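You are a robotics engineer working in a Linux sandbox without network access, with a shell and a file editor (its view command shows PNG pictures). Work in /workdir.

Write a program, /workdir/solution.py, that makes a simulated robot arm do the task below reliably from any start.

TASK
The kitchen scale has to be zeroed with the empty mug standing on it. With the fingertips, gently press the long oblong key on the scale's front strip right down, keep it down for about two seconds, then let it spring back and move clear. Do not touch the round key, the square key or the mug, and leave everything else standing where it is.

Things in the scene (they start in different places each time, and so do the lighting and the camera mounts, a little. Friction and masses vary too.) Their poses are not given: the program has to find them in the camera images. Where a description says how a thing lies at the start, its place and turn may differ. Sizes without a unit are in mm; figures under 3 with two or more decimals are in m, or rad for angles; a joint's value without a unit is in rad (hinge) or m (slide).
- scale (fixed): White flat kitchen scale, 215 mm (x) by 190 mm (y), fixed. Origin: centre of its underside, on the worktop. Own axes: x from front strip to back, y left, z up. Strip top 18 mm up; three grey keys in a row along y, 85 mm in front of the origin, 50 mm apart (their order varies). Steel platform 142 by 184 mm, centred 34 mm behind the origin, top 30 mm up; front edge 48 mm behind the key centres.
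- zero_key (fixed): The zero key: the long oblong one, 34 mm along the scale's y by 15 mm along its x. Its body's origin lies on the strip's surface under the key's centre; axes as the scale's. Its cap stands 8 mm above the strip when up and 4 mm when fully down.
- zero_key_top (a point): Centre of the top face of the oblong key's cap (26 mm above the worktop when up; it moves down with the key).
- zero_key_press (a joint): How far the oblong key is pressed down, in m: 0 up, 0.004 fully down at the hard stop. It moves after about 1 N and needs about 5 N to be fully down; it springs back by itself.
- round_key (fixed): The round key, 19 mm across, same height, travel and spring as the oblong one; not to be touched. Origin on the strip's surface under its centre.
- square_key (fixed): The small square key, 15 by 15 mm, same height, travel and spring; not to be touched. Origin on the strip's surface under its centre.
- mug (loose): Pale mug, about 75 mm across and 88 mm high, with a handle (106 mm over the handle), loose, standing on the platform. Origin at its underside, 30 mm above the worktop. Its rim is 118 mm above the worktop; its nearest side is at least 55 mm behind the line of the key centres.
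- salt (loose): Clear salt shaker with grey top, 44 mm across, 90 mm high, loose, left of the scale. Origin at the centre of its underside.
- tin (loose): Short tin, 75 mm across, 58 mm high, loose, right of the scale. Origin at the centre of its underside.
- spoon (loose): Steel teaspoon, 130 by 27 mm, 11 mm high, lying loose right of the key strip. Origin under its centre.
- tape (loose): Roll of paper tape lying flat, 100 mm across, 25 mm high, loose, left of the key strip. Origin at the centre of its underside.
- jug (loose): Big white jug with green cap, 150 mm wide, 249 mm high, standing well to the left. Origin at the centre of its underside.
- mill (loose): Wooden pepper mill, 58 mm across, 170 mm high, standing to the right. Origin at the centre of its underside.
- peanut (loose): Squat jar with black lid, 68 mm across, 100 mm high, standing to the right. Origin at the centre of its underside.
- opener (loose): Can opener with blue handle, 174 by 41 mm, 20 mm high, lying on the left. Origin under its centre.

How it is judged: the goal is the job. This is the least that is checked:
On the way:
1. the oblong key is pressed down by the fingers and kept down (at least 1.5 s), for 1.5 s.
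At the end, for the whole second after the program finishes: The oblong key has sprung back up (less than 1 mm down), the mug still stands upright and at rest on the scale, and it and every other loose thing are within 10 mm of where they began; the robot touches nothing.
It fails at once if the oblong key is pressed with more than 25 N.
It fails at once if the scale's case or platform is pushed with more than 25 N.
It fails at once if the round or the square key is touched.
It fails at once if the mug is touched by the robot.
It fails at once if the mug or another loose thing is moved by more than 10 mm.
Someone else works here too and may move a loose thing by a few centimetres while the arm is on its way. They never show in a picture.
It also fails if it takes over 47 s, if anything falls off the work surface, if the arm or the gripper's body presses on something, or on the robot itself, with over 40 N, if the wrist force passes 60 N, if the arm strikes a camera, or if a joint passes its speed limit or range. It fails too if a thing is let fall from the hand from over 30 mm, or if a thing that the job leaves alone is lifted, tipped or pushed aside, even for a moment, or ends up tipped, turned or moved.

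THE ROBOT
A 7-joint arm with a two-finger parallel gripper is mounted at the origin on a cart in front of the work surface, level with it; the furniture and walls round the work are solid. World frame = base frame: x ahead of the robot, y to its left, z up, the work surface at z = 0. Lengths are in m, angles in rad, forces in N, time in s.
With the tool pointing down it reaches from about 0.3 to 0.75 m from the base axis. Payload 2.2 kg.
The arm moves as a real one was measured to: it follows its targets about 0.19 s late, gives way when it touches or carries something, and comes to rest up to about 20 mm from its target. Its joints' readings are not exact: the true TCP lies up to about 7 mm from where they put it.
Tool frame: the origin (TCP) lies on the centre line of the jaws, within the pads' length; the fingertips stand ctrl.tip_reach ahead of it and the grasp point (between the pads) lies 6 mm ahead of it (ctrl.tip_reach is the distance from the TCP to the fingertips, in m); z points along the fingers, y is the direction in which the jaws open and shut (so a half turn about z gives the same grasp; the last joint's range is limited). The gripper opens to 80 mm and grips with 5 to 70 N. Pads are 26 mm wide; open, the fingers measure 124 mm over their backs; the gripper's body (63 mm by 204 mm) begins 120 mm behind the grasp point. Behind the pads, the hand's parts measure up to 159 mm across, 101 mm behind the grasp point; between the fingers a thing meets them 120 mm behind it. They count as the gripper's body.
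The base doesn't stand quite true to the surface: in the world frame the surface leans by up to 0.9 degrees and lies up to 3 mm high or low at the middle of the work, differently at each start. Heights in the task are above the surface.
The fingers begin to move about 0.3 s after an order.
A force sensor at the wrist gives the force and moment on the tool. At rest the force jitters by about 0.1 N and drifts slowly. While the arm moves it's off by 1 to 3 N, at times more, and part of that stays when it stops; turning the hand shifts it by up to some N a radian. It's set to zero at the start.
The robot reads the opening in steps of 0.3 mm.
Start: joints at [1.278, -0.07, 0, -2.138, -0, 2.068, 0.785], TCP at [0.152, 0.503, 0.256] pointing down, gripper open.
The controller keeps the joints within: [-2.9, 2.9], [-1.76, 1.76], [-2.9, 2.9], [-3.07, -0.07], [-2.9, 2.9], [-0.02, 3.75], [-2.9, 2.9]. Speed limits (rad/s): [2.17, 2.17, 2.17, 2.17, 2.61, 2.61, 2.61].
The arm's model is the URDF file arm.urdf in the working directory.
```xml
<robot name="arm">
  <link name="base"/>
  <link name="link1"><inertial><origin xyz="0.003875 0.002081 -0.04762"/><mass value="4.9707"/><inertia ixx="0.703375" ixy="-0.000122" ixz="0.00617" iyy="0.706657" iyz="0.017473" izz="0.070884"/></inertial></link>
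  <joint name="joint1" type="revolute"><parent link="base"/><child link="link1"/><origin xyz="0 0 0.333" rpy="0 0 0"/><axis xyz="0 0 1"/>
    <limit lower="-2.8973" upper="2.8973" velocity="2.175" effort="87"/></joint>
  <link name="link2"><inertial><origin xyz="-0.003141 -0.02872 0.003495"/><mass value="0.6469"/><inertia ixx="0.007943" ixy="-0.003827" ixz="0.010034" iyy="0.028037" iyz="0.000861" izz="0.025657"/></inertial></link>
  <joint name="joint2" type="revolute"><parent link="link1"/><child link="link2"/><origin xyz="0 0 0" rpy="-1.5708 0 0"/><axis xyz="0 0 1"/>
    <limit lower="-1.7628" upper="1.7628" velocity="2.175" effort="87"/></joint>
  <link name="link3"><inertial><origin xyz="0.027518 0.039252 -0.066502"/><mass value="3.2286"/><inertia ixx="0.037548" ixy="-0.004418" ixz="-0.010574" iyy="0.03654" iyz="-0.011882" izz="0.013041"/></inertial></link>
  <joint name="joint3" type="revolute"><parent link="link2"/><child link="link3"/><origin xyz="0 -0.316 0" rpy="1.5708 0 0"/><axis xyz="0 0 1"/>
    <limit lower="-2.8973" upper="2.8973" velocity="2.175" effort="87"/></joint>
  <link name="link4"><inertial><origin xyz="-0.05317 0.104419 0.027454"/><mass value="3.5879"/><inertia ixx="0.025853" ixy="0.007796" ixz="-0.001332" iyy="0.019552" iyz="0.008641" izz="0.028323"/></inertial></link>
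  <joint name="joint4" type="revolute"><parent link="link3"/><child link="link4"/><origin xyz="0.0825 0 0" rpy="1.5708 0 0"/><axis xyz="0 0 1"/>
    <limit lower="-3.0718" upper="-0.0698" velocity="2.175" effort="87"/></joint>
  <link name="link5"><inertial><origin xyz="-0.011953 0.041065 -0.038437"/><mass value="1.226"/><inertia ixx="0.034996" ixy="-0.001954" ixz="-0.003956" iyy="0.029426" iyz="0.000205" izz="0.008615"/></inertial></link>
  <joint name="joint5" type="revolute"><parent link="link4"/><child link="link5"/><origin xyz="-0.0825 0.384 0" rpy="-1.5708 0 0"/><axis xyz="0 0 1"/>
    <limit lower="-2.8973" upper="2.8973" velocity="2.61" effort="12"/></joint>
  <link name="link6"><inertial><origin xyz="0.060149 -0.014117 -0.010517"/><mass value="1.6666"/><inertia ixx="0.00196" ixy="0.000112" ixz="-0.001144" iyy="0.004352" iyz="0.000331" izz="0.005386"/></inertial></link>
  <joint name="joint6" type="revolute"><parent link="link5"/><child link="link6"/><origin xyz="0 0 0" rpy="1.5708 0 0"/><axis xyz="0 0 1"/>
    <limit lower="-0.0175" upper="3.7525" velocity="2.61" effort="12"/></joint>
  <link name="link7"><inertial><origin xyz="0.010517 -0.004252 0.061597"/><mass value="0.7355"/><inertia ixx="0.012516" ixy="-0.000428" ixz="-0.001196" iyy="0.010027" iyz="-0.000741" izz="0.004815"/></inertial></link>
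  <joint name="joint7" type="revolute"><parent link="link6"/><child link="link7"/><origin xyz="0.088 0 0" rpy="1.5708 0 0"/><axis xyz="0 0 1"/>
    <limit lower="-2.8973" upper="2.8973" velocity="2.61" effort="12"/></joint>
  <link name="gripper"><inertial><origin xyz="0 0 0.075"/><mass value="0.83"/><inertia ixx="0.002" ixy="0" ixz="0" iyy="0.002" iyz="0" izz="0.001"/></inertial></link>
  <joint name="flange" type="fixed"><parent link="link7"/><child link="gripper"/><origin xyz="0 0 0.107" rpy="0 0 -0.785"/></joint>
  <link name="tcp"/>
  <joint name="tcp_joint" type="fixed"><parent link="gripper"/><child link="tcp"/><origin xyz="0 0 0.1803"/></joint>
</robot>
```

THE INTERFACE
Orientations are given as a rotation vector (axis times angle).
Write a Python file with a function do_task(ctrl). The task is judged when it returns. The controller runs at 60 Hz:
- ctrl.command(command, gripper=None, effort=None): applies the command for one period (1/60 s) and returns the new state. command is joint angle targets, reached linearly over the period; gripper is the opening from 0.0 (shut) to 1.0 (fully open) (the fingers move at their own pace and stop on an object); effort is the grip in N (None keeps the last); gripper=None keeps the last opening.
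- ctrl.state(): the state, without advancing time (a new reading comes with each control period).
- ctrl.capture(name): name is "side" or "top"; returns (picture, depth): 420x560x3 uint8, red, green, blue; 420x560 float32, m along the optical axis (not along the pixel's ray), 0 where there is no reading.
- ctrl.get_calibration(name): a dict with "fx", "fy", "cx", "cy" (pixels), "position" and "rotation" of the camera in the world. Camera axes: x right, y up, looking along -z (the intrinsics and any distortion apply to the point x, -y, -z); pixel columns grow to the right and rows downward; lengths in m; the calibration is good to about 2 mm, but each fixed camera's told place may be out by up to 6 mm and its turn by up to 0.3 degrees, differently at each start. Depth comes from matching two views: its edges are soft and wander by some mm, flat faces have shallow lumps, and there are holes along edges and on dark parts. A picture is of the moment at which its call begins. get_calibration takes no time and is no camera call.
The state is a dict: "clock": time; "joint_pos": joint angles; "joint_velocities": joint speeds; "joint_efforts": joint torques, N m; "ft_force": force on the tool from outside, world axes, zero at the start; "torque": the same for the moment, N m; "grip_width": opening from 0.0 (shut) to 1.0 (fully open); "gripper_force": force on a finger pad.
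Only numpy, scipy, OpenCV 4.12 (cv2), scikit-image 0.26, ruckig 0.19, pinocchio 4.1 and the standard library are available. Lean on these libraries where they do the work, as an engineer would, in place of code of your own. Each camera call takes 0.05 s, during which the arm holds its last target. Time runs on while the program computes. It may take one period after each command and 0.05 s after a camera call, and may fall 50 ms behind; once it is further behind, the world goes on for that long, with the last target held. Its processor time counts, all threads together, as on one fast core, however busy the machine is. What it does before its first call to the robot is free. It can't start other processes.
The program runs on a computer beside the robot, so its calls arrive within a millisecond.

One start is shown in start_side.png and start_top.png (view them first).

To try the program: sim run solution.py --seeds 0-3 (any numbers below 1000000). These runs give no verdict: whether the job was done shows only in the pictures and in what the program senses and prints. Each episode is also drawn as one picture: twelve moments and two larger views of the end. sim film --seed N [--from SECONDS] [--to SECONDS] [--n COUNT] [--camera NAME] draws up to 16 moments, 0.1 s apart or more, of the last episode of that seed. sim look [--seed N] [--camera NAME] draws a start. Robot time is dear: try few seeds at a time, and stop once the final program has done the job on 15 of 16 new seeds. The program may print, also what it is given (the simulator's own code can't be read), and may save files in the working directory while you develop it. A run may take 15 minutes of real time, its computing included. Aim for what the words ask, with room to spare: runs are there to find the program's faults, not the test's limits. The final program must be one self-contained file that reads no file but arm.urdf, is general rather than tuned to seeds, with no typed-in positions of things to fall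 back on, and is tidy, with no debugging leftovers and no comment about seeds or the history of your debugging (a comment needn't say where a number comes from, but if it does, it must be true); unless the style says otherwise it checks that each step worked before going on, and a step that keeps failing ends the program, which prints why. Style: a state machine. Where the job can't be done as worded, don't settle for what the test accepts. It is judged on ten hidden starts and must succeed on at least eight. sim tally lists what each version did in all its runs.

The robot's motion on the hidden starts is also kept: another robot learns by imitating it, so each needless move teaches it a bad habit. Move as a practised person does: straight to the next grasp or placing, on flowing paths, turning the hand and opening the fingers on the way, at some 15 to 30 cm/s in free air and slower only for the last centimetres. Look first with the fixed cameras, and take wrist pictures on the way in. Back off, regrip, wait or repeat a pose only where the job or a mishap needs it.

View /workdir/start_side.png

View /workdir/start_top.png

```bash
cd /workdir; ls -la; sim --help; nproc; python -c "import matplotlib; print(matplotlib.__version__)"
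```

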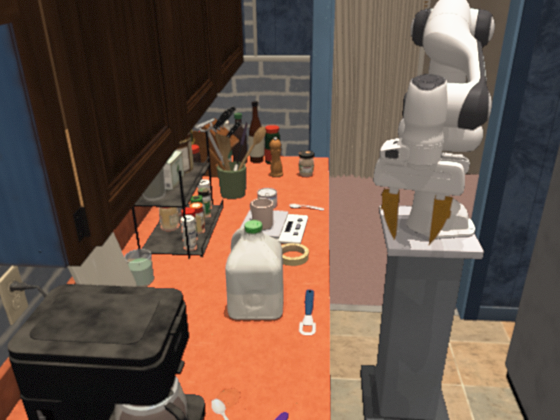

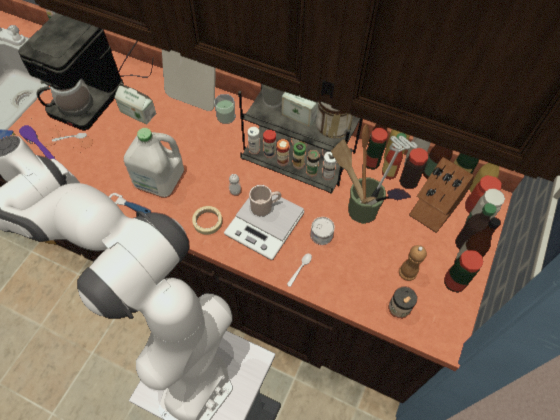

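```text
total 720
drwxr-xr-x  3 agent agent   4096 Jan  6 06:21 .
drwxr-xr-x 23 root  root    4096 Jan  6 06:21 ..
-rw-r--r--  1 agent agent   3568 Jan  1  1970 arm.urdf
drwxr-xr-x  2 agent agent   4096 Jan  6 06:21 pics
-rw-r--r--  1 agent agent 330072 Jan  1  1970 start_side.png
-rw-r--r--  1 agent agent 388408 Jan  1  1970 start_top.png
usage: sim [-h] {run,look,film,tally} ...

positional arguments:
  {run,look,film,tally}

options:
  -h, --help            show this help message and exit
4
Traceback (most recent call last):
  File "<string>", line 1, in <module>
    import matplotlib; print(matplotlib.__version__)
    ^^^^^^^^^^^^^^^^^
ModuleNotFoundError: No module named 'matplotlib'
```

```bash
cd /workdir; ls pics; for c in run look film tally; do sim $c --help; done
mkdir -p data; cat > grab.py <<'E'
import numpy as np, pickle, time
def do_task(ctrl):
    d={}
    for n in ("top","side"):
        d[n]=[ctrl.capture(n) for _ in range(3)]
        d[n+"_cal"]=ctrl.get_calibration(n)
        print(n,d[n+"_cal"])
    print(ctrl.state(), ctrl.tip_reach, [a for a in dir(ctrl) if not a.startswith('_')])
    pickle.dump(d,open(f"data/g{int(time.time()*1000)}.pkl","wb"))
E
sim run grab.py --seeds 0-5; ls data
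```

```text
usage: sim run [-h] [--seeds SEEDS] [--film] program

positional arguments:
  program

options:
  -h, --help     show this help message and exit
  --seeds SEEDS
  --film
usage: sim look [-h] [--seed SEED] [--camera CAMERA]

options:
  -h, --help       show this help message and exit
  --seed SEED
  --camera CAMERA
usage: sim film [-h] [--seed SEED] [--from START] [--to STOP] [--n N]
                [--camera CAMERA]

options:
  -h, --help       show this help message and exit
  --seed SEED
  --from START
  --to STOP
  --n N
  --camera CAMERA
usage: sim tally [-h] [program]

positional arguments:
  program

options:
  -h, --help  show this help message and exit
seed 0: ran (1.6 s)
  peaks (forces smoothed over 0.04 s; joint_speed as a share of its limit): {'wrist_N': 0.03, 'joint_speed': 0.0}
  printed:
    top {'fx': 515.0136224236368, 'fy': 515.0136224236368, 'cx': 269.5134842745206, 'cy': 214.67602097541968, 'position': array([-0.21039666, -0.34717505,  1.51585433]), 'rotation': array([ 0.47973636, -0.29047855, -1.08135704])}
    side {'fx': 508.54142579423075, 'fy': 508.54142579423075, 'cx': 273.2347511654114, 'cy': 214.21153330389717, 'position': array([0.36354356, 1.61348133, 0.86857149]), 'rotation': array([ 0.09755593, -1.59859602, -2.60948169])}
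    {'clock': 0.3, 'joint_pos': array([ 1.27800095e+00, -6.60268883e-02, -2.37780041e-06, -2.13830882e+00,
           -7.55278824e-06,  2.06796135e+00,  7.84991690e-01]), 'joint_velocities': array([ 4.36969562e-04, -1.63230883e-03, -3.79506667e-04, -5.38984029e-05,
           -2.45009493e-04,  1.51071964e-05,  7.34043090e-04]), 'joint_efforts': array([-9.43383497e-02, -2.87391920e+01, -1.39440440e-01,  2.30466900e+01,
            5.51820801e-01,  2.48755501e+00,  6.29144139e-03]), 'ft_force': array([-0.109572  ,  0.00504344, -0.05579944]), 'torque': array([ 0.0063045 , -0.00840622,  0.00401968]), 'gripper_force': 0.0, 'grip_width': 1.0013291925465837} 0.025 ['MotionError', 'capture', 'command', 'get_calibration', 'state', 'tip_reach']
seed 1: ran (1.6 s)
  peaks (forces smoothed over 0.04 s; joint_speed as a share of its limit): {'wrist_N': 0.05, 'joint_speed': 0.0}
  printed:
    top {'fx': 515.0136224236368, 'fy': 515.0136224236368, 'cx': 269.5134842745206, 'cy': 214.67602097541968, 'position': array([-0.1921806 , -0.34395269,  1.52106337]), 'rotation': array([ 0.45703642, -0.26521711, -1.10144018])}
    side {'fx': 508.54142579423075, 'fy': 508.54142579423075, 'cx': 273.2347511654114, 'cy': 214.21153330389717, 'position': array([0.39178864, 1.62638982, 0.87633972]), 'rotation': array([ 0.06441064, -1.59447502, -2.61339417])}
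    {'clock': 0.3, 'joint_pos': array([ 1.27799470e+00, -6.60163496e-02,  5.52894255e-07, -2.13830702e+00,
           -1.34573206e-05,  2.06796271e+00,  7.85014854e-01]), 'joint_velocities': array([-0.0004514 ,  0.00012164,  0.00021868,  0.00090659,  0.00087126,
            0.00032756, -0.00069565]), 'joint_efforts': array([-3.41702920e-01, -2.84301425e+01, -4.03684831e-01,  2.31150908e+01,
            5.50975798e-01,  2.51944690e+00,  1.68961817e-02]), 'ft_force': array([-0.14630297, -0.10861379, -0.02522002]), 'torque': array([-0.00233148, -0.0120365 ,  0.01306588]), 'gripper_force': 0.0, 'grip_width': 1.0013291925465837} 0.025 ['MotionError', 'capture', 'command', 'get_calibration', 'state', 'tip_reach']
seed 2: ran (1.6 s)
  peaks (forces smoothed over 0.04 s; joint_speed as a share of its limit): {'wrist_N': 0.04, 'joint_speed': 0.0}
  printed:
    top {'fx': 515.0136224236368, 'fy': 515.0136224236368, 'cx': 269.5134842745206, 'cy': 214.67602097541968, 'position': array([-0.22880027, -0.36871982,  1.53375928]), 'rotation': array([ 0.48548834, -0.27852439, -1.10736098])}
    side {'fx': 508.54142579423075, 'fy': 508.54142579423075, 'cx': 273.2347511654114, 'cy': 214.21153330389717, 'position': array([0.38366339, 1.61147351, 0.88636724]), 'rotation': array([ 0.11338294, -1.58303386, -2.62724439])}
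    {'clock': 0.3, 'joint_pos': array([ 1.27798982e+00, -6.60415722e-02,  4.24723757e-06, -2.13831438e+00,
           -3.58122267e-06,  2.06794898e+00,  7.85006995e-01]), 'joint_velocities': array([ 9.13355982e-05,  3.76978945e-04,  5.52574036e-04,  1.14108835e-05,
            1.11959326e-04,  5.23791758e-04, -1.15531000e-04]), 'joint_efforts': array([-1.17006958e-02, -2.88149956e+01, -7.84015652e-02,  2.29961599e+01,
            5.85739065e-01,  2.48534596e+00,  1.14018005e-02]), 'ft_force': array([ 0.11170547, -0.14835357, -0.02898535]), 'torque': array([ 0.00642231,  0.00607704, -0.00463429]), 'gripper_force': 0.0, 'grip_width': 1.0013291925465837} 0.025 ['MotionError', 'capture', 'command', 'get_calibration', 'state', 'tip_reach']
seed 3: ran (1.6 s)
  peaks (forces smoothed over 0.04 s; joint_speed as a share of its limit): {'wrist_N': 0.07, 'joint_speed': 0.0}
  printed:
    top {'fx': 515.0136224236368, 'fy': 515.0136224236368, 'cx': 269.5134842745206, 'cy': 214.67602097541968, 'position': array([-0.23224216, -0.35974683,  1.51993224]), 'rotation': array([ 0.47814468, -0.29084974, -1.07163454])}
    side {'fx': 508.54142579423075, 'fy': 508.54142579423075, 'cx': 273.2347511654114, 'cy': 214.21153330389717, 'position': array([0.35000743, 1.61441123, 0.86926912]), 'rotation': array([ 0.08963507, -1.57233178, -2.5846116 ])}
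    {'clock': 0.3, 'joint_pos': array([ 1.27799615e+00, -6.60199948e-02, -1.12546853e-05, -2.13831654e+00,
            1.05696943e-06,  2.06796045e+00,  7.84997105e-01]), 'joint_velocities': array([ 3.57565496e-04,  4.27339198e-04, -1.04334455e-03, -1.24575037e-03,
           -1.60414528e-03, -5.17649588e-04, -2.70252166e-05]), 'joint_efforts': array([ 3.59254661e-01, -2.87571753e+01,  2.82791032e-01,  2.30245191e+01,
            5.84310501e-01,  2.50613669e+00,  2.68043550e-02]), 'ft_force': array([-0.04613344,  0.05179074, -0.0192945 ]), 'torque': array([ 0.01476006, -0.00247387, -0.0094939 ]), 'gripper_force': 0.0, 'grip_width': 1.0013291925465837} 0.025 ['MotionError', 'capture', 'command', 'get_calibration', 'state', 'tip_reach']
seed 4: ran (1.6 s)
  peaks (forces smoothed over 0.04 s; joint_speed as a share of its limit): {'wrist_N': 0.04, 'joint_speed': 0.0}
  printed:
    top {'fx': 515.0136224236368, 'fy': 515.0136224236368, 'cx': 269.5134842745206, 'cy': 214.67602097541968, 'position': array([-0.19549269, -0.34298801,  1.5187625 ]), 'rotation': array([ 0.46863675, -0.2833331 , -1.12854484])}
    side {'fx': 508.54142579423075, 'fy': 508.54142579423075, 'cx': 273.2347511654114, 'cy': 214.21153330389717, 'position': array([0.37765162, 1.62926112, 0.87664612]), 'rotation': array([ 0.05805162, -1.58584444, -2.56329593])}
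    {'clock': 0.3, 'joint_pos': array([ 1.27798497e+00, -6.59920260e-02, -2.17314807e-06, -2.13830369e+00,
           -4.69756122e-06,  2.06795917e+00,  7.84999881e-01]), 'joint_velocities': array([ 0.00029551,  0.00088474, -0.000165  , -0.00033545,  0.0003185 ,
           -0.00037175,  0.00037868]), 'joint_efforts': array([-2.27079063e-01, -2.84074124e+01, -3.13694155e-01,  2.31212655e+01,
            5.43582771e-01,  2.53483664e+00,  2.35467391e-02]), 'ft_force': array([ 0.14089949, -0.2214082 ,  0.00324485]), 'torque': array([-0.00438978, -0.00533679,  0.00865847]), 'gripper_force': 0.0, 'grip_width': 1.0013291925465837} 0.025 ['MotionError', 'capture', 'command', 'get_calibration', 'state', 'tip_reach']
seed 5: ran (1.6 s)
  peaks (forces smoothed over 0.04 s; joint_speed as a share of its limit): {'wrist_N': 0.04, 'joint_speed': 0.0}
  printed:
    top {'fx': 515.0136224236368, 'fy': 515.0136224236368, 'cx': 269.5134842745206, 'cy': 214.67602097541968, 'position': array([-0.23397629, -0.3665967 ,  1.53256222]), 'rotation': array([ 0.48856589, -0.28634834, -1.11298416])}
    side {'fx': 508.54142579423075, 'fy': 508.54142579423075, 'cx': 273.2347511654114, 'cy': 214.21153330389717, 'position': array([0.39210099, 1.60424466, 0.88121007]), 'rotation': array([ 0.09320674, -1.58102272, -2.64151929])}
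    {'clock': 0.3, 'joint_pos': array([ 1.27799684e+00, -6.60550093e-02,  3.05940740e-06, -2.13833562e+00,
           -5.59611426e-06,  2.06797519e+00,  7.85005637e-01]), 'joint_velocities': array([ 6.84860915e-05,  5.58581245e-04, -3.05638905e-05,  1.37868262e-04,
           -9.53016556e-05,  7.86361714e-04,  7.02707096e-04]), 'joint_efforts': array([-8.07740606e-02, -2.88512134e+01, -1.86367805e-01,  2.29945047e+01,
            5.49763447e-01,  2.46548551e+00,  1.76159657e-02]), 'ft_force': array([ 0.08400476, -0.01214827, -0.03238507]), 'torque': array([-0.00179126,  0.00588516,  0.0112027 ]), 'gripper_force': 0.0, 'grip_width': 1.0013291925465837} 0.025 ['MotionError', 'capture', 'command', 'get_calibration', 'state', 'tip_reach']
6 run
g1799216541570.pkl
g1799216542093.pkl
g1799216542300.pkl
g1799216548996.pkl
g1799216558578.pkl
g1799216558744.pkl
```

```bash
cd /workdir; cat > v.py <<'E'
import numpy as np, pickle, glob, cv2
from scipy.spatial.transform import Rotation as R
def proj(c,P):
    p=(np.asarray(P)-c['position'])@R.from_rotvec(c['rotation']).as_matrix()
    return np.stack([c['cx']+c['fx']*p[...,0]/-p[...,2], c['cy']+c['fy']*p[...,1]/p[...,2]],-1)
def cloud(c,d):
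    v,u=np.indices(d.shape)
    p=np.stack([(u-c['cx'])/c['fx']*d,-(v-c['cy'])/c['fy']*d,-d],-1)
    return p@R.from_rotvec(c['rotation']).as_matrix().T+c['position']
if __name__=="__main__":
  rows=[]
  for f in sorted(glob.glob('data/g*.pkl')):
    d=pickle.load(open(f,'rb')); row=[]
    for n in ('top','side'):
        c=d[n+'_cal']; im,dep=d[n][0]
        u,v=proj(c,[0.47,0,0.02]).astype(int)
        row.append(cv2.resize(im[v-50:v+50,u-50:u+50],None,fx=4,fy=4,interpolation=cv2.INTER_NEAREST)[...,::-1])
        z=cloud(c,dep)[...,2]; z[dep==0]=-1
        zz=cv2.applyColorMap(np.clip((z+.01)/.06*255,0,255).astype(np.uint8),cv2.COLORMAP_JET)
        row.append(cv2.resize(zz[v-50:v+50,u-50:u+50],None,fx=4,fy=4,interpolation=cv2.INTER_NEAREST))
        print(n,np.std(d[n][0][0].astype(float)-d[n][1][0]), np.median(abs(d[n][0][1]-d[n][1][1])[v-50:v+50,u-50:u+50]))
    rows.append(np.hstack(row))
  cv2.imwrite('a.png',np.vstack(rows[:3]));cv2.imwrite('b.png',np.vstack(rows[3:]))
E
python v.py; ls pics
```

View /workdir/a.png

View /workdir/b.png

```text
top 2.973999817189655 0.004974723
side 1.6031337040580487 0.0060938
top 2.8344295308108447 0.0047721863
side 1.648480282696 0.0067108274
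top 3.07371145065198 0.004849136
side 1.707058848064136 0.006512761
top 3.1003059467699474 0.0051621795
side 1.6460526106832638 0.0061679482
top 3.422810722439234 0.0044047236
side 1.7284671521741815 0.0058954954
top 3.5809635661422345 0.0048086047
side 1.7351261968322411 0.006076157
```

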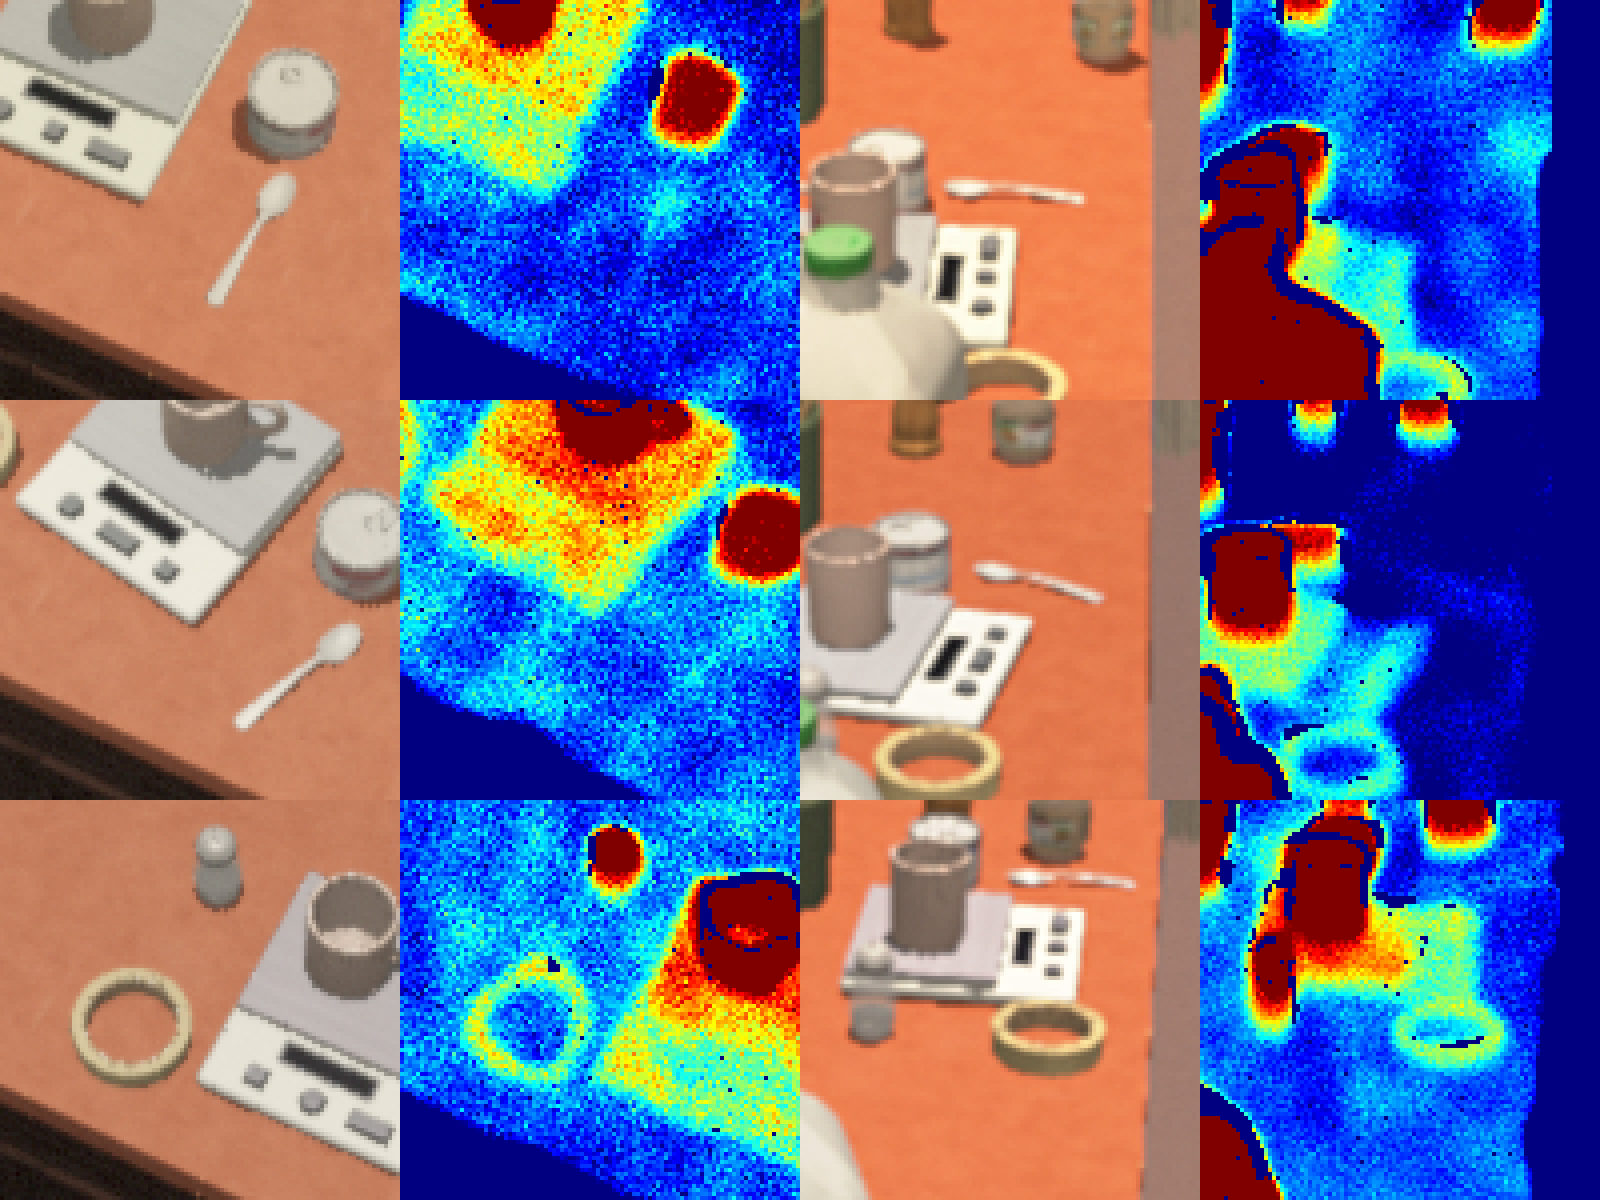

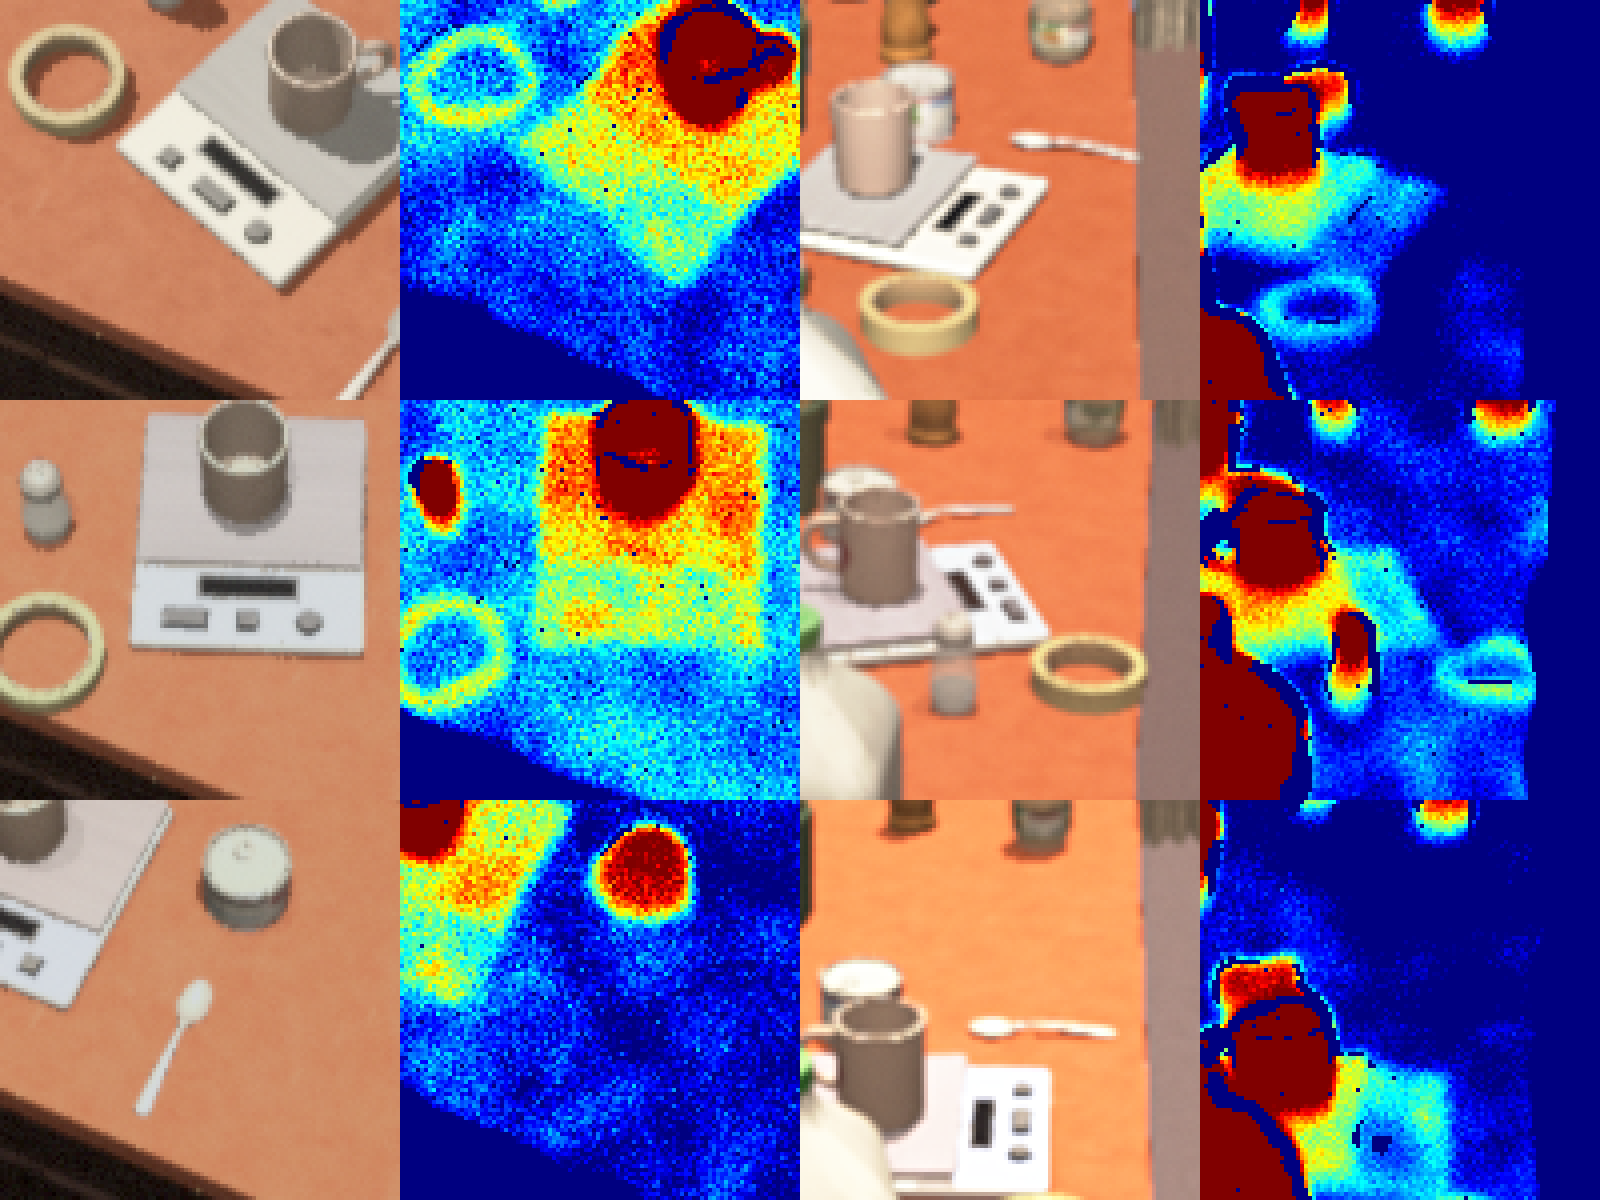

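```bash
cd /workdir; cat > v2.py <<'E'
from v import *
rows=[];rows2=[]
for f in sorted(glob.glob('data/g*.pkl')):
    d=pickle.load(open(f,'rb'))
    H=np.full((260,200),-1.);C=np.zeros((260,200,3),np.uint8)
    for n in ('side','top'):
        im,dep=d[n][0];P=cloud(d[n+'_cal'],dep); ok=(dep>0)&(P[...,2]<.42)&(P[...,2]>-.03)
        P=P[ok];c=im[ok];o=np.argsort(P[:,2]);P=P[o];c=c[o]
        i=((.8-P[:,1])/.005).astype(int);j=((P[:,0])/.005).astype(int);k=(i>=0)&(i<260)&(j>=0)&(j<200)
        np.maximum.at(H,(i[k],j[k]),P[k,2])
    im=cv2.applyColorMap(np.clip((H+.03)/.33*255,0,255).astype(np.uint8),cv2.COLORMAP_JET);im[H<-.5]=0
    im=cv2.resize(im,None,fx=2.5,fy=2.5,interpolation=0)
    im[::50]=128;im[:,::50]=128
    rows.append(im)
    X,Y=np.meshgrid(np.arange(.3,.8,.001),np.arange(.3,-.3,-.001))
    uv=proj(d['top_cal'],np.stack([X,Y,X*0+.022],-1)).astype(np.float32)
    o=cv2.remap(d['top'][0][0],uv[...,0],uv[...,1],cv2.INTER_CUBIC)[...,::-1].copy()
    rows2.append(o)
cv2.imwrite('a.png',np.vstack([np.hstack(rows[:3]),np.hstack(rows[3:])]))
cv2.imwrite('b.png',np.vstack([np.hstack(rows2[:3]),np.hstack(rows2[3:])]))
E
python v2.py
```

View /workdir/a.png

View /workdir/b.png

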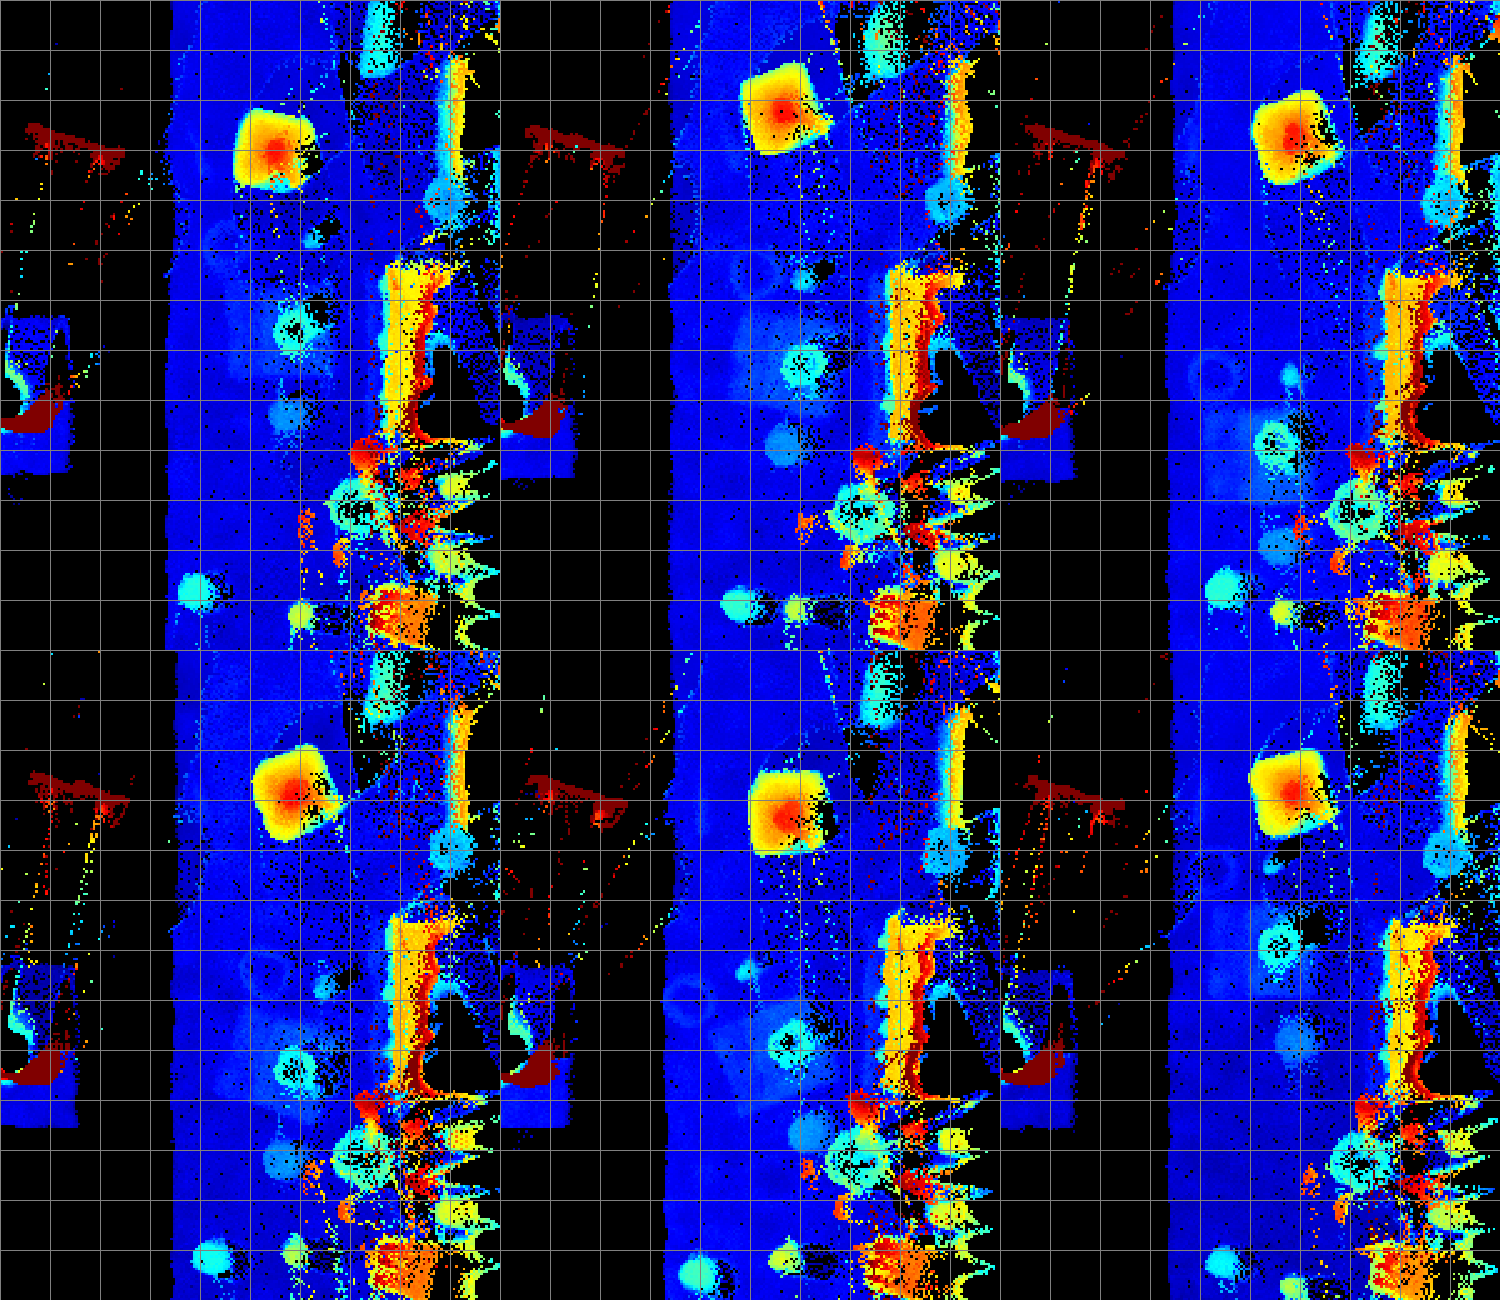

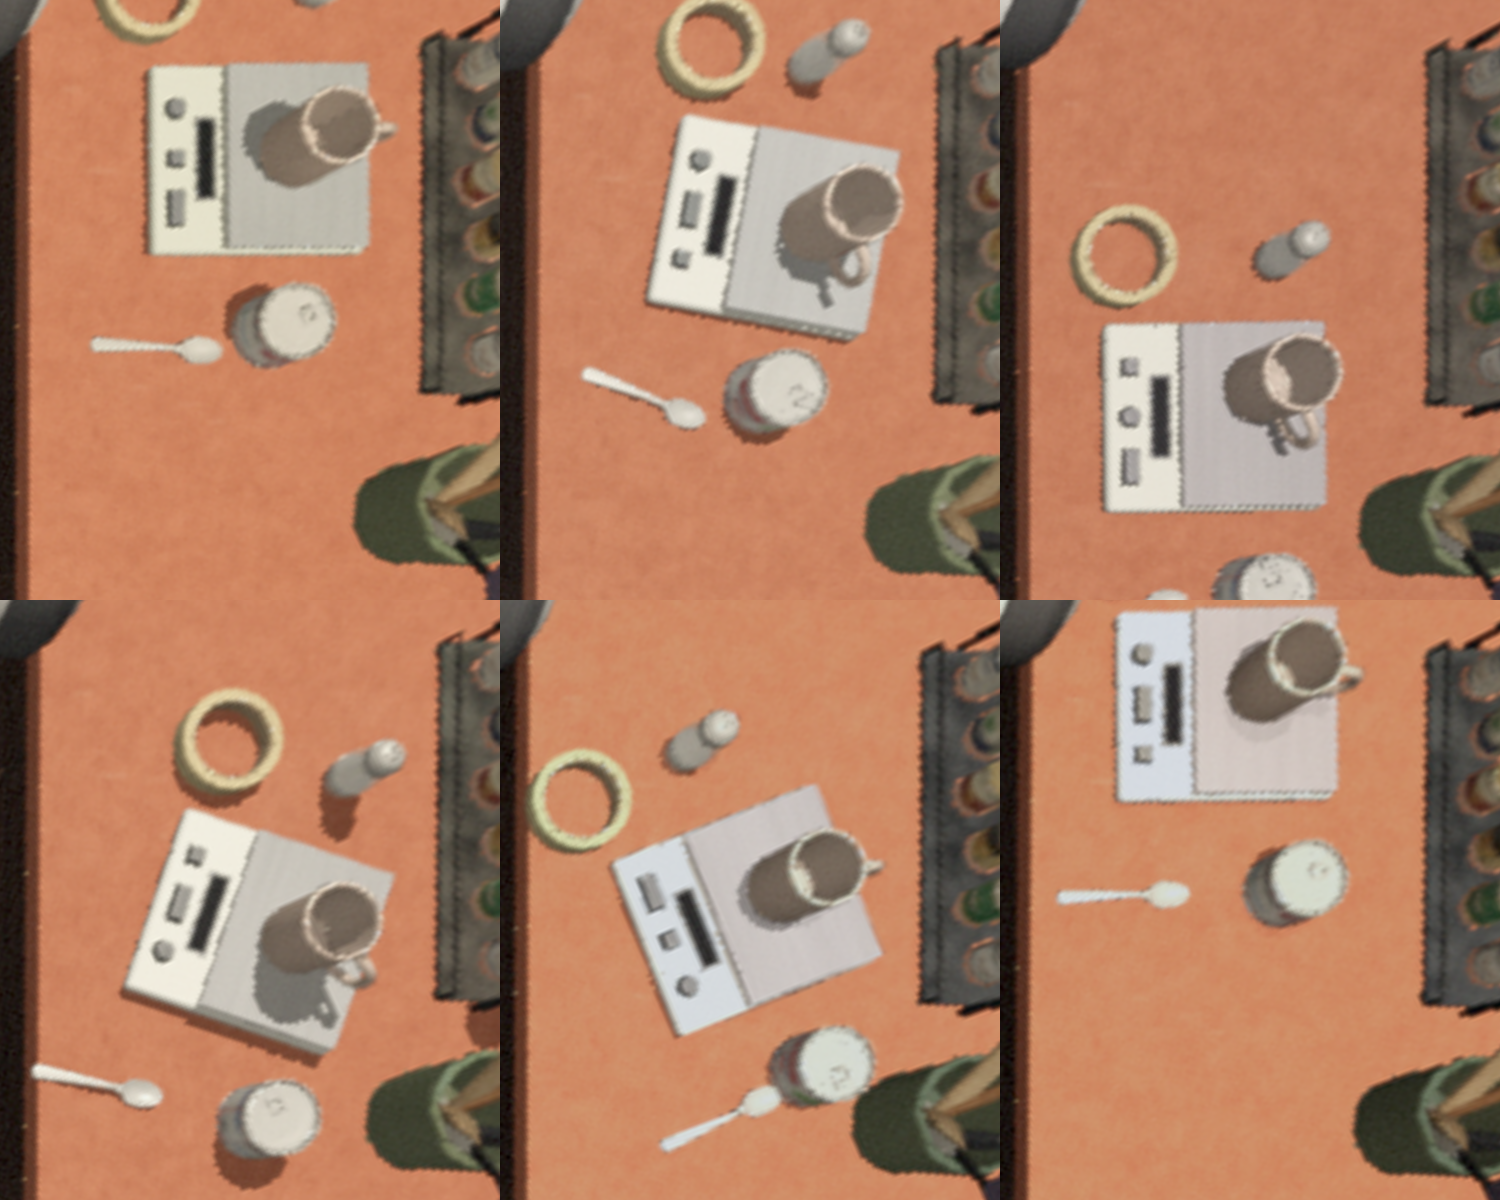

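```bash
cd /workdir; cat > per.py <<'E'
import cv2, numpy as np
from scipy.spatial.transform import Rotation
from v import proj, cloud
RES=0.002
def ortho(im,cal,origin,yaw,half,res=RES):
    a,b=np.meshgrid(np.arange(-half[0],half[0]+1)*res,np.arange(-half[1],half[1]+1)*res,indexing='ij')
    P=origin+np.stack([a,b,0*a],-1)@Rotation.from_euler('z',yaw).as_matrix().T
    uv=proj(cal,P).astype(np.float32)
    return cv2.remap(im,uv[...,0],uv[...,1],cv2.INTER_LINEAR)
def template(slot,res=RES):
    a,b=np.meshgrid(np.arange(-15,26)*res,np.arange(-52,53)*res,indexing='ij')
    def box(x,y,lx,ly): return np.clip((lx/2-abs(a-x))/res+.5,0,1)*np.clip((ly/2-abs(b-y))/res+.5,0,1)
    t=.35+.65*box(.0128,0,.0705,.19)+.45*box(.119,0,.142,.184)
    t-=.8*box(.030,0,.017,.08)
    for k in (-1,0,1): t-=.45*box(0,.05*k,.017,.035 if k==slot else .017)
    return cv2.GaussianBlur(t.astype(np.float32),(0,0),.8)
def find(im,cal):
    w=im.min(2).astype(np.float32)
    best=(-1,)
    o=np.array([.52,0,.02]);T=template(None)[::2,::2]
    for yaw in np.radians(np.arange(-60,61,5)):
        m=cv2.matchTemplate(ortho(w,cal,o,yaw,(90,130),2*RES),T,cv2.TM_CCOEFF_NORMED)
        i,j=np.unravel_index(m.argmax(),m.shape)
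        if m[i,j]>best[0]: best=(m[i,j],yaw,o+Rotation.from_euler('z',yaw).apply([((i-90)*2+15)*RES,((j-130)*2+52)*RES,0]))
    return best
def refine(im,cal,o,yaw,slot):
    w=im.min(2).astype(np.float32)
    p=ortho(w,cal,o,yaw,(45,72))
    W=np.float32([[1,0,20],[0,1,30]])
    cc,W=cv2.findTransformECC(template(slot),p,W,cv2.MOTION_EUCLIDEAN,(3,30,1e-4),None,3)
    j,i=W@[52,15,1]
    return cc,o+Rotation.from_euler('z',yaw).apply([(i-45)*RES,(j-72)*RES,0]),yaw-np.arctan2(W[1,0],W[0,0])
if __name__=="__main__":
  import pickle,glob,time
  np.set_printoptions(precision=4,suppress=True)
  rows=[]
  for f in sorted(glob.glob('data/g*.pkl')):
    d=pickle.load(open(f,'rb'));t=time.process_time()
    s,yaw,o=find(d['top'][0][0],d['top_cal']);print(s,yaw,o,time.process_time()-t)
    r=[]
    for n in ('top','side'):
      rs=[refine(d[n][0][0],d[n+'_cal'],o,yaw,k) for k in (-1,0,1)]
      b=max(rs,key=lambda x:x[0]);print('  ',n,np.array([x[0] for x in rs]),b[1],b[2])
      r.append(ortho(d[n][0][0],d[n+'_cal'],b[1],b[2],(120,220),.0005)[...,::-1].copy())
      r[-1][120,::3]=(0,0,255);r[-1][::3,20::100]=(0,0,255)
    rows.append(np.hstack(r))
  cv2.imwrite('a.png',np.vstack(rows))
E
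python per.py
```

View /workdir/a.png

```text
0.92455935 0.0 [0.474 0.14  0.02 ] 0.39297300199999996
   top [0.9572 0.926  0.93  ] [0.4749 0.1412 0.02  ] 0.004594248719513416
   side [0.8973 0.8745 0.8766] [0.4783 0.1359 0.02  ] 0.005146997049450874
0.93617254 -0.17453292519943295 [0.4893 0.0907 0.02  ] 0.26626365799999974
   top [0.9333 0.9654 0.9372] [0.49   0.0903 0.02  ] -0.18842735649244366
Traceback (most recent call last):
  File "/workdir/per.py", line 42, in <module>
    rs=[refine(d[n][0][0],d[n+'_cal'],o,yaw,k) for k in (-1,0,1)]
        ~~~~~~^^^^^^^^^^^^^^^^^^^^^^^^^^^^^^^^
  File "/workdir/per.py", line 30, in refine
    cc,W=cv2.findTransformECC(template(slot),p,W,cv2.MOTION_EUCLIDEAN,(3,30,1e-4),None,3)
         ~~~~~~~~~~~~~~~~~~~~^^^^^^^^^^^^^^^^^^^^^^^^^^^^^^^^^^^^^^^^^^^^^^^^^^^^^^^^^^^^
cv2.error: OpenCV(4.12.0) /io/opencv/modules/video/src/ecc.cpp:589: error: (-7:Iterations do not converge) The algorithm stopped before its convergence. The correlation is going to be minimized. Images may be uncorrelated or non-overlapped in function 'findTransformECC'
```

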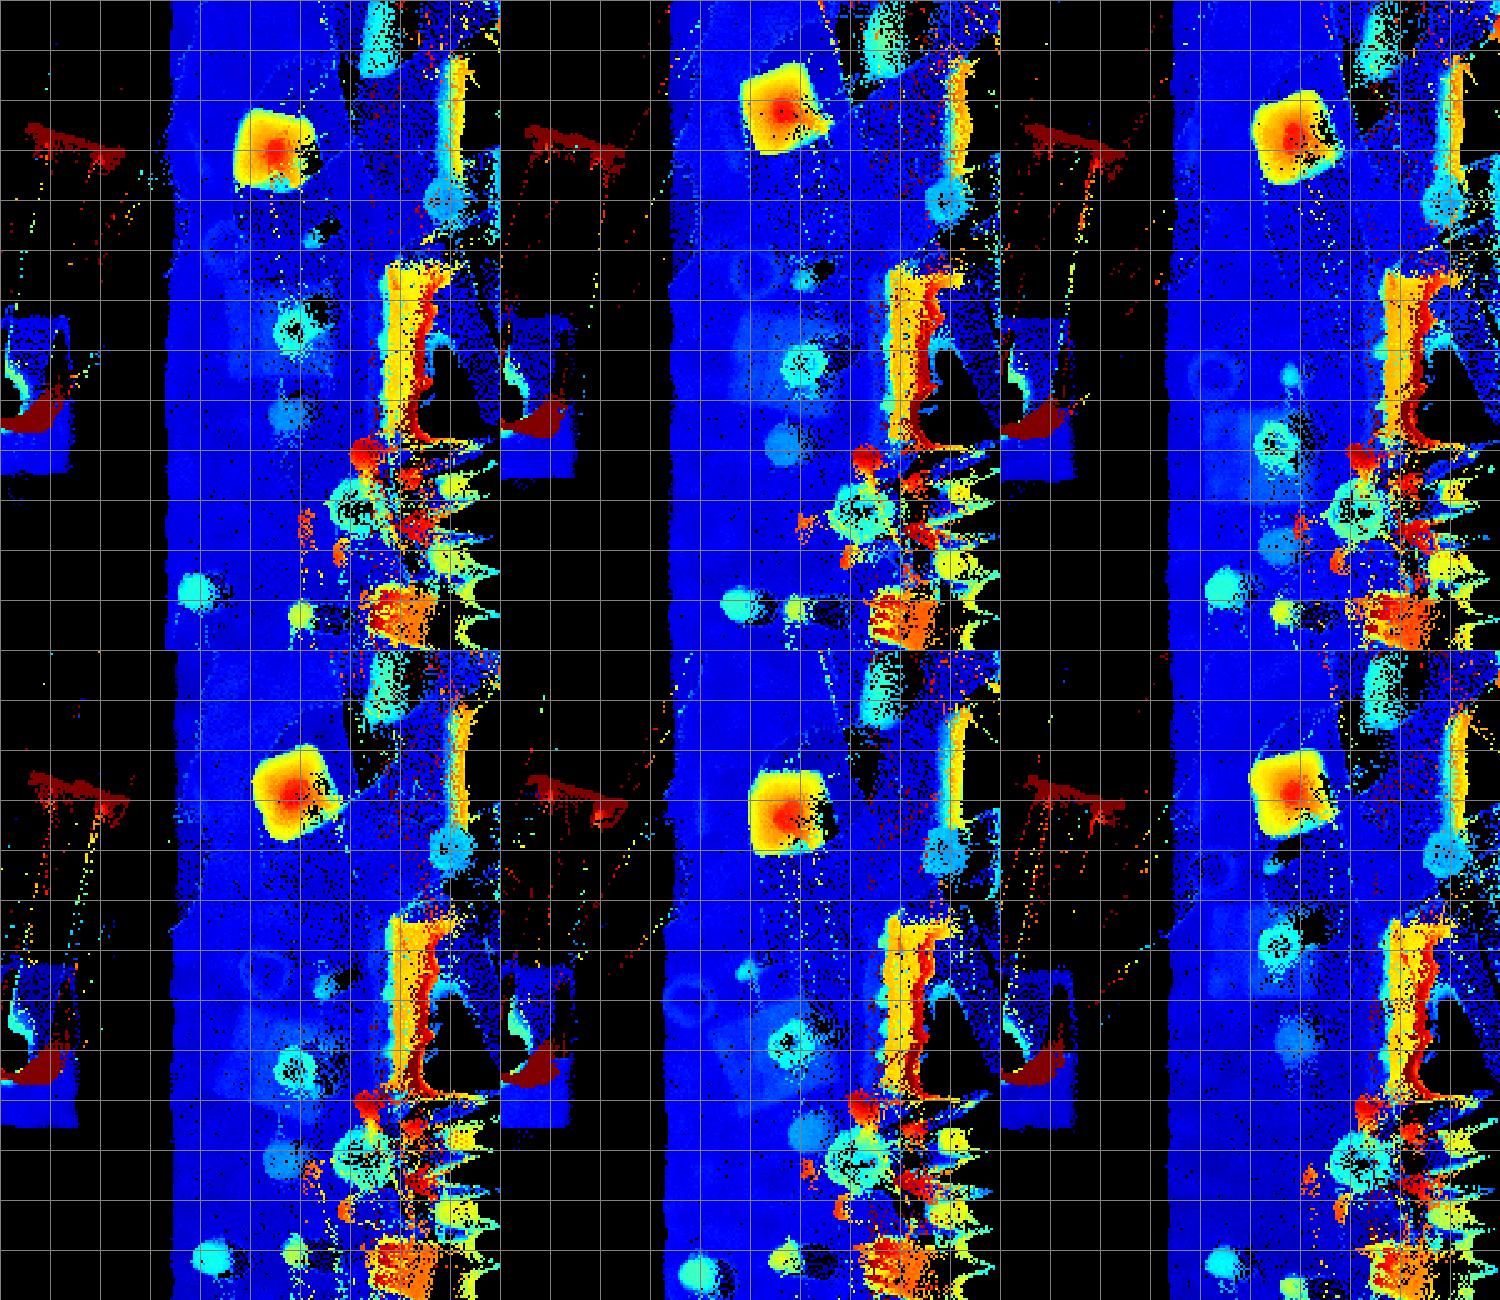

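```bash
cd /workdir; python - <<'E'
s=open('per.py').read()
s=s.replace("""p=ortho(w,cal,o,yaw,(45,72))
    W=np.float32([[1,0,20],[0,1,30]])
""","""p=ortho(w,cal,o,yaw,(45,82))
    m=cv2.matchTemplate(p,template(slot),cv2.TM_CCOEFF_NORMED);i,j=np.unravel_index(m.argmax(),m.shape)
    W=np.float32([[1,0,j],[0,1,i]])
""").replace("(j-72)","(j-82)")
open('per.py','w').write(s)
E
python per.py
```

View /workdir/a.png

```text
0.92455935 0.0 [0.474 0.14  0.02 ] 0.36698261200000015
   top [0.9572 0.926  0.93  ] [0.4749 0.1412 0.02  ] 0.004595327656716108
   side [0.8973 0.8745 0.8766] [0.4783 0.1359 0.02  ] 0.005134750157594681
0.93617254 -0.17453292519943295 [0.4893 0.0907 0.02  ] 0.2767398750000001
   top [0.9333 0.9654 0.9372] [0.49   0.0903 0.02  ] -0.18842735649244366
   side [0.8846 0.9009 0.8832] [0.4809 0.1117 0.02  ] -0.18148118439288316
0.9426556 0.0 [ 0.43  -0.116  0.02 ] 0.18923793499999997
   top [0.965  0.9413 0.9382] [ 0.4296 -0.1169  0.02  ] 0.010698720812797546
   side [0.888  0.8746 0.8715] [ 0.4317 -0.1131  0.02  ] 0.007968708872795105
0.93444556 -0.3490658503988659 [ 0.4788 -0.002   0.02  ] 0.18589784200000015
   top [0.9362 0.9635 0.9339] [ 0.4789 -0.003   0.02  ] -0.3299243253687298
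   side [0.8185 0.8285 0.8135] [0.4814 0.0291 0.02  ] -0.32150502587052937
0.9355236 0.3490658503988659 [ 0.4686 -0.04    0.02  ] 0.19283255599999993
   top [0.9382 0.935  0.9653] [ 0.4685 -0.0396  0.02  ] 0.3740300078907883
   side [0.8722 0.8728 0.8903] [ 0.4777 -0.0254  0.02  ] 0.38598664375337716
0.94546276 0.0 [0.442 0.196 0.02 ] 0.1929075469999999
   top [0.9353 0.9674 0.94  ] [0.4421 0.1954 0.02  ] 0.007098140195012093
   side [0.9125 0.9294 0.9178] [0.4451 0.2059 0.02  ] 0.01646381802856922
```

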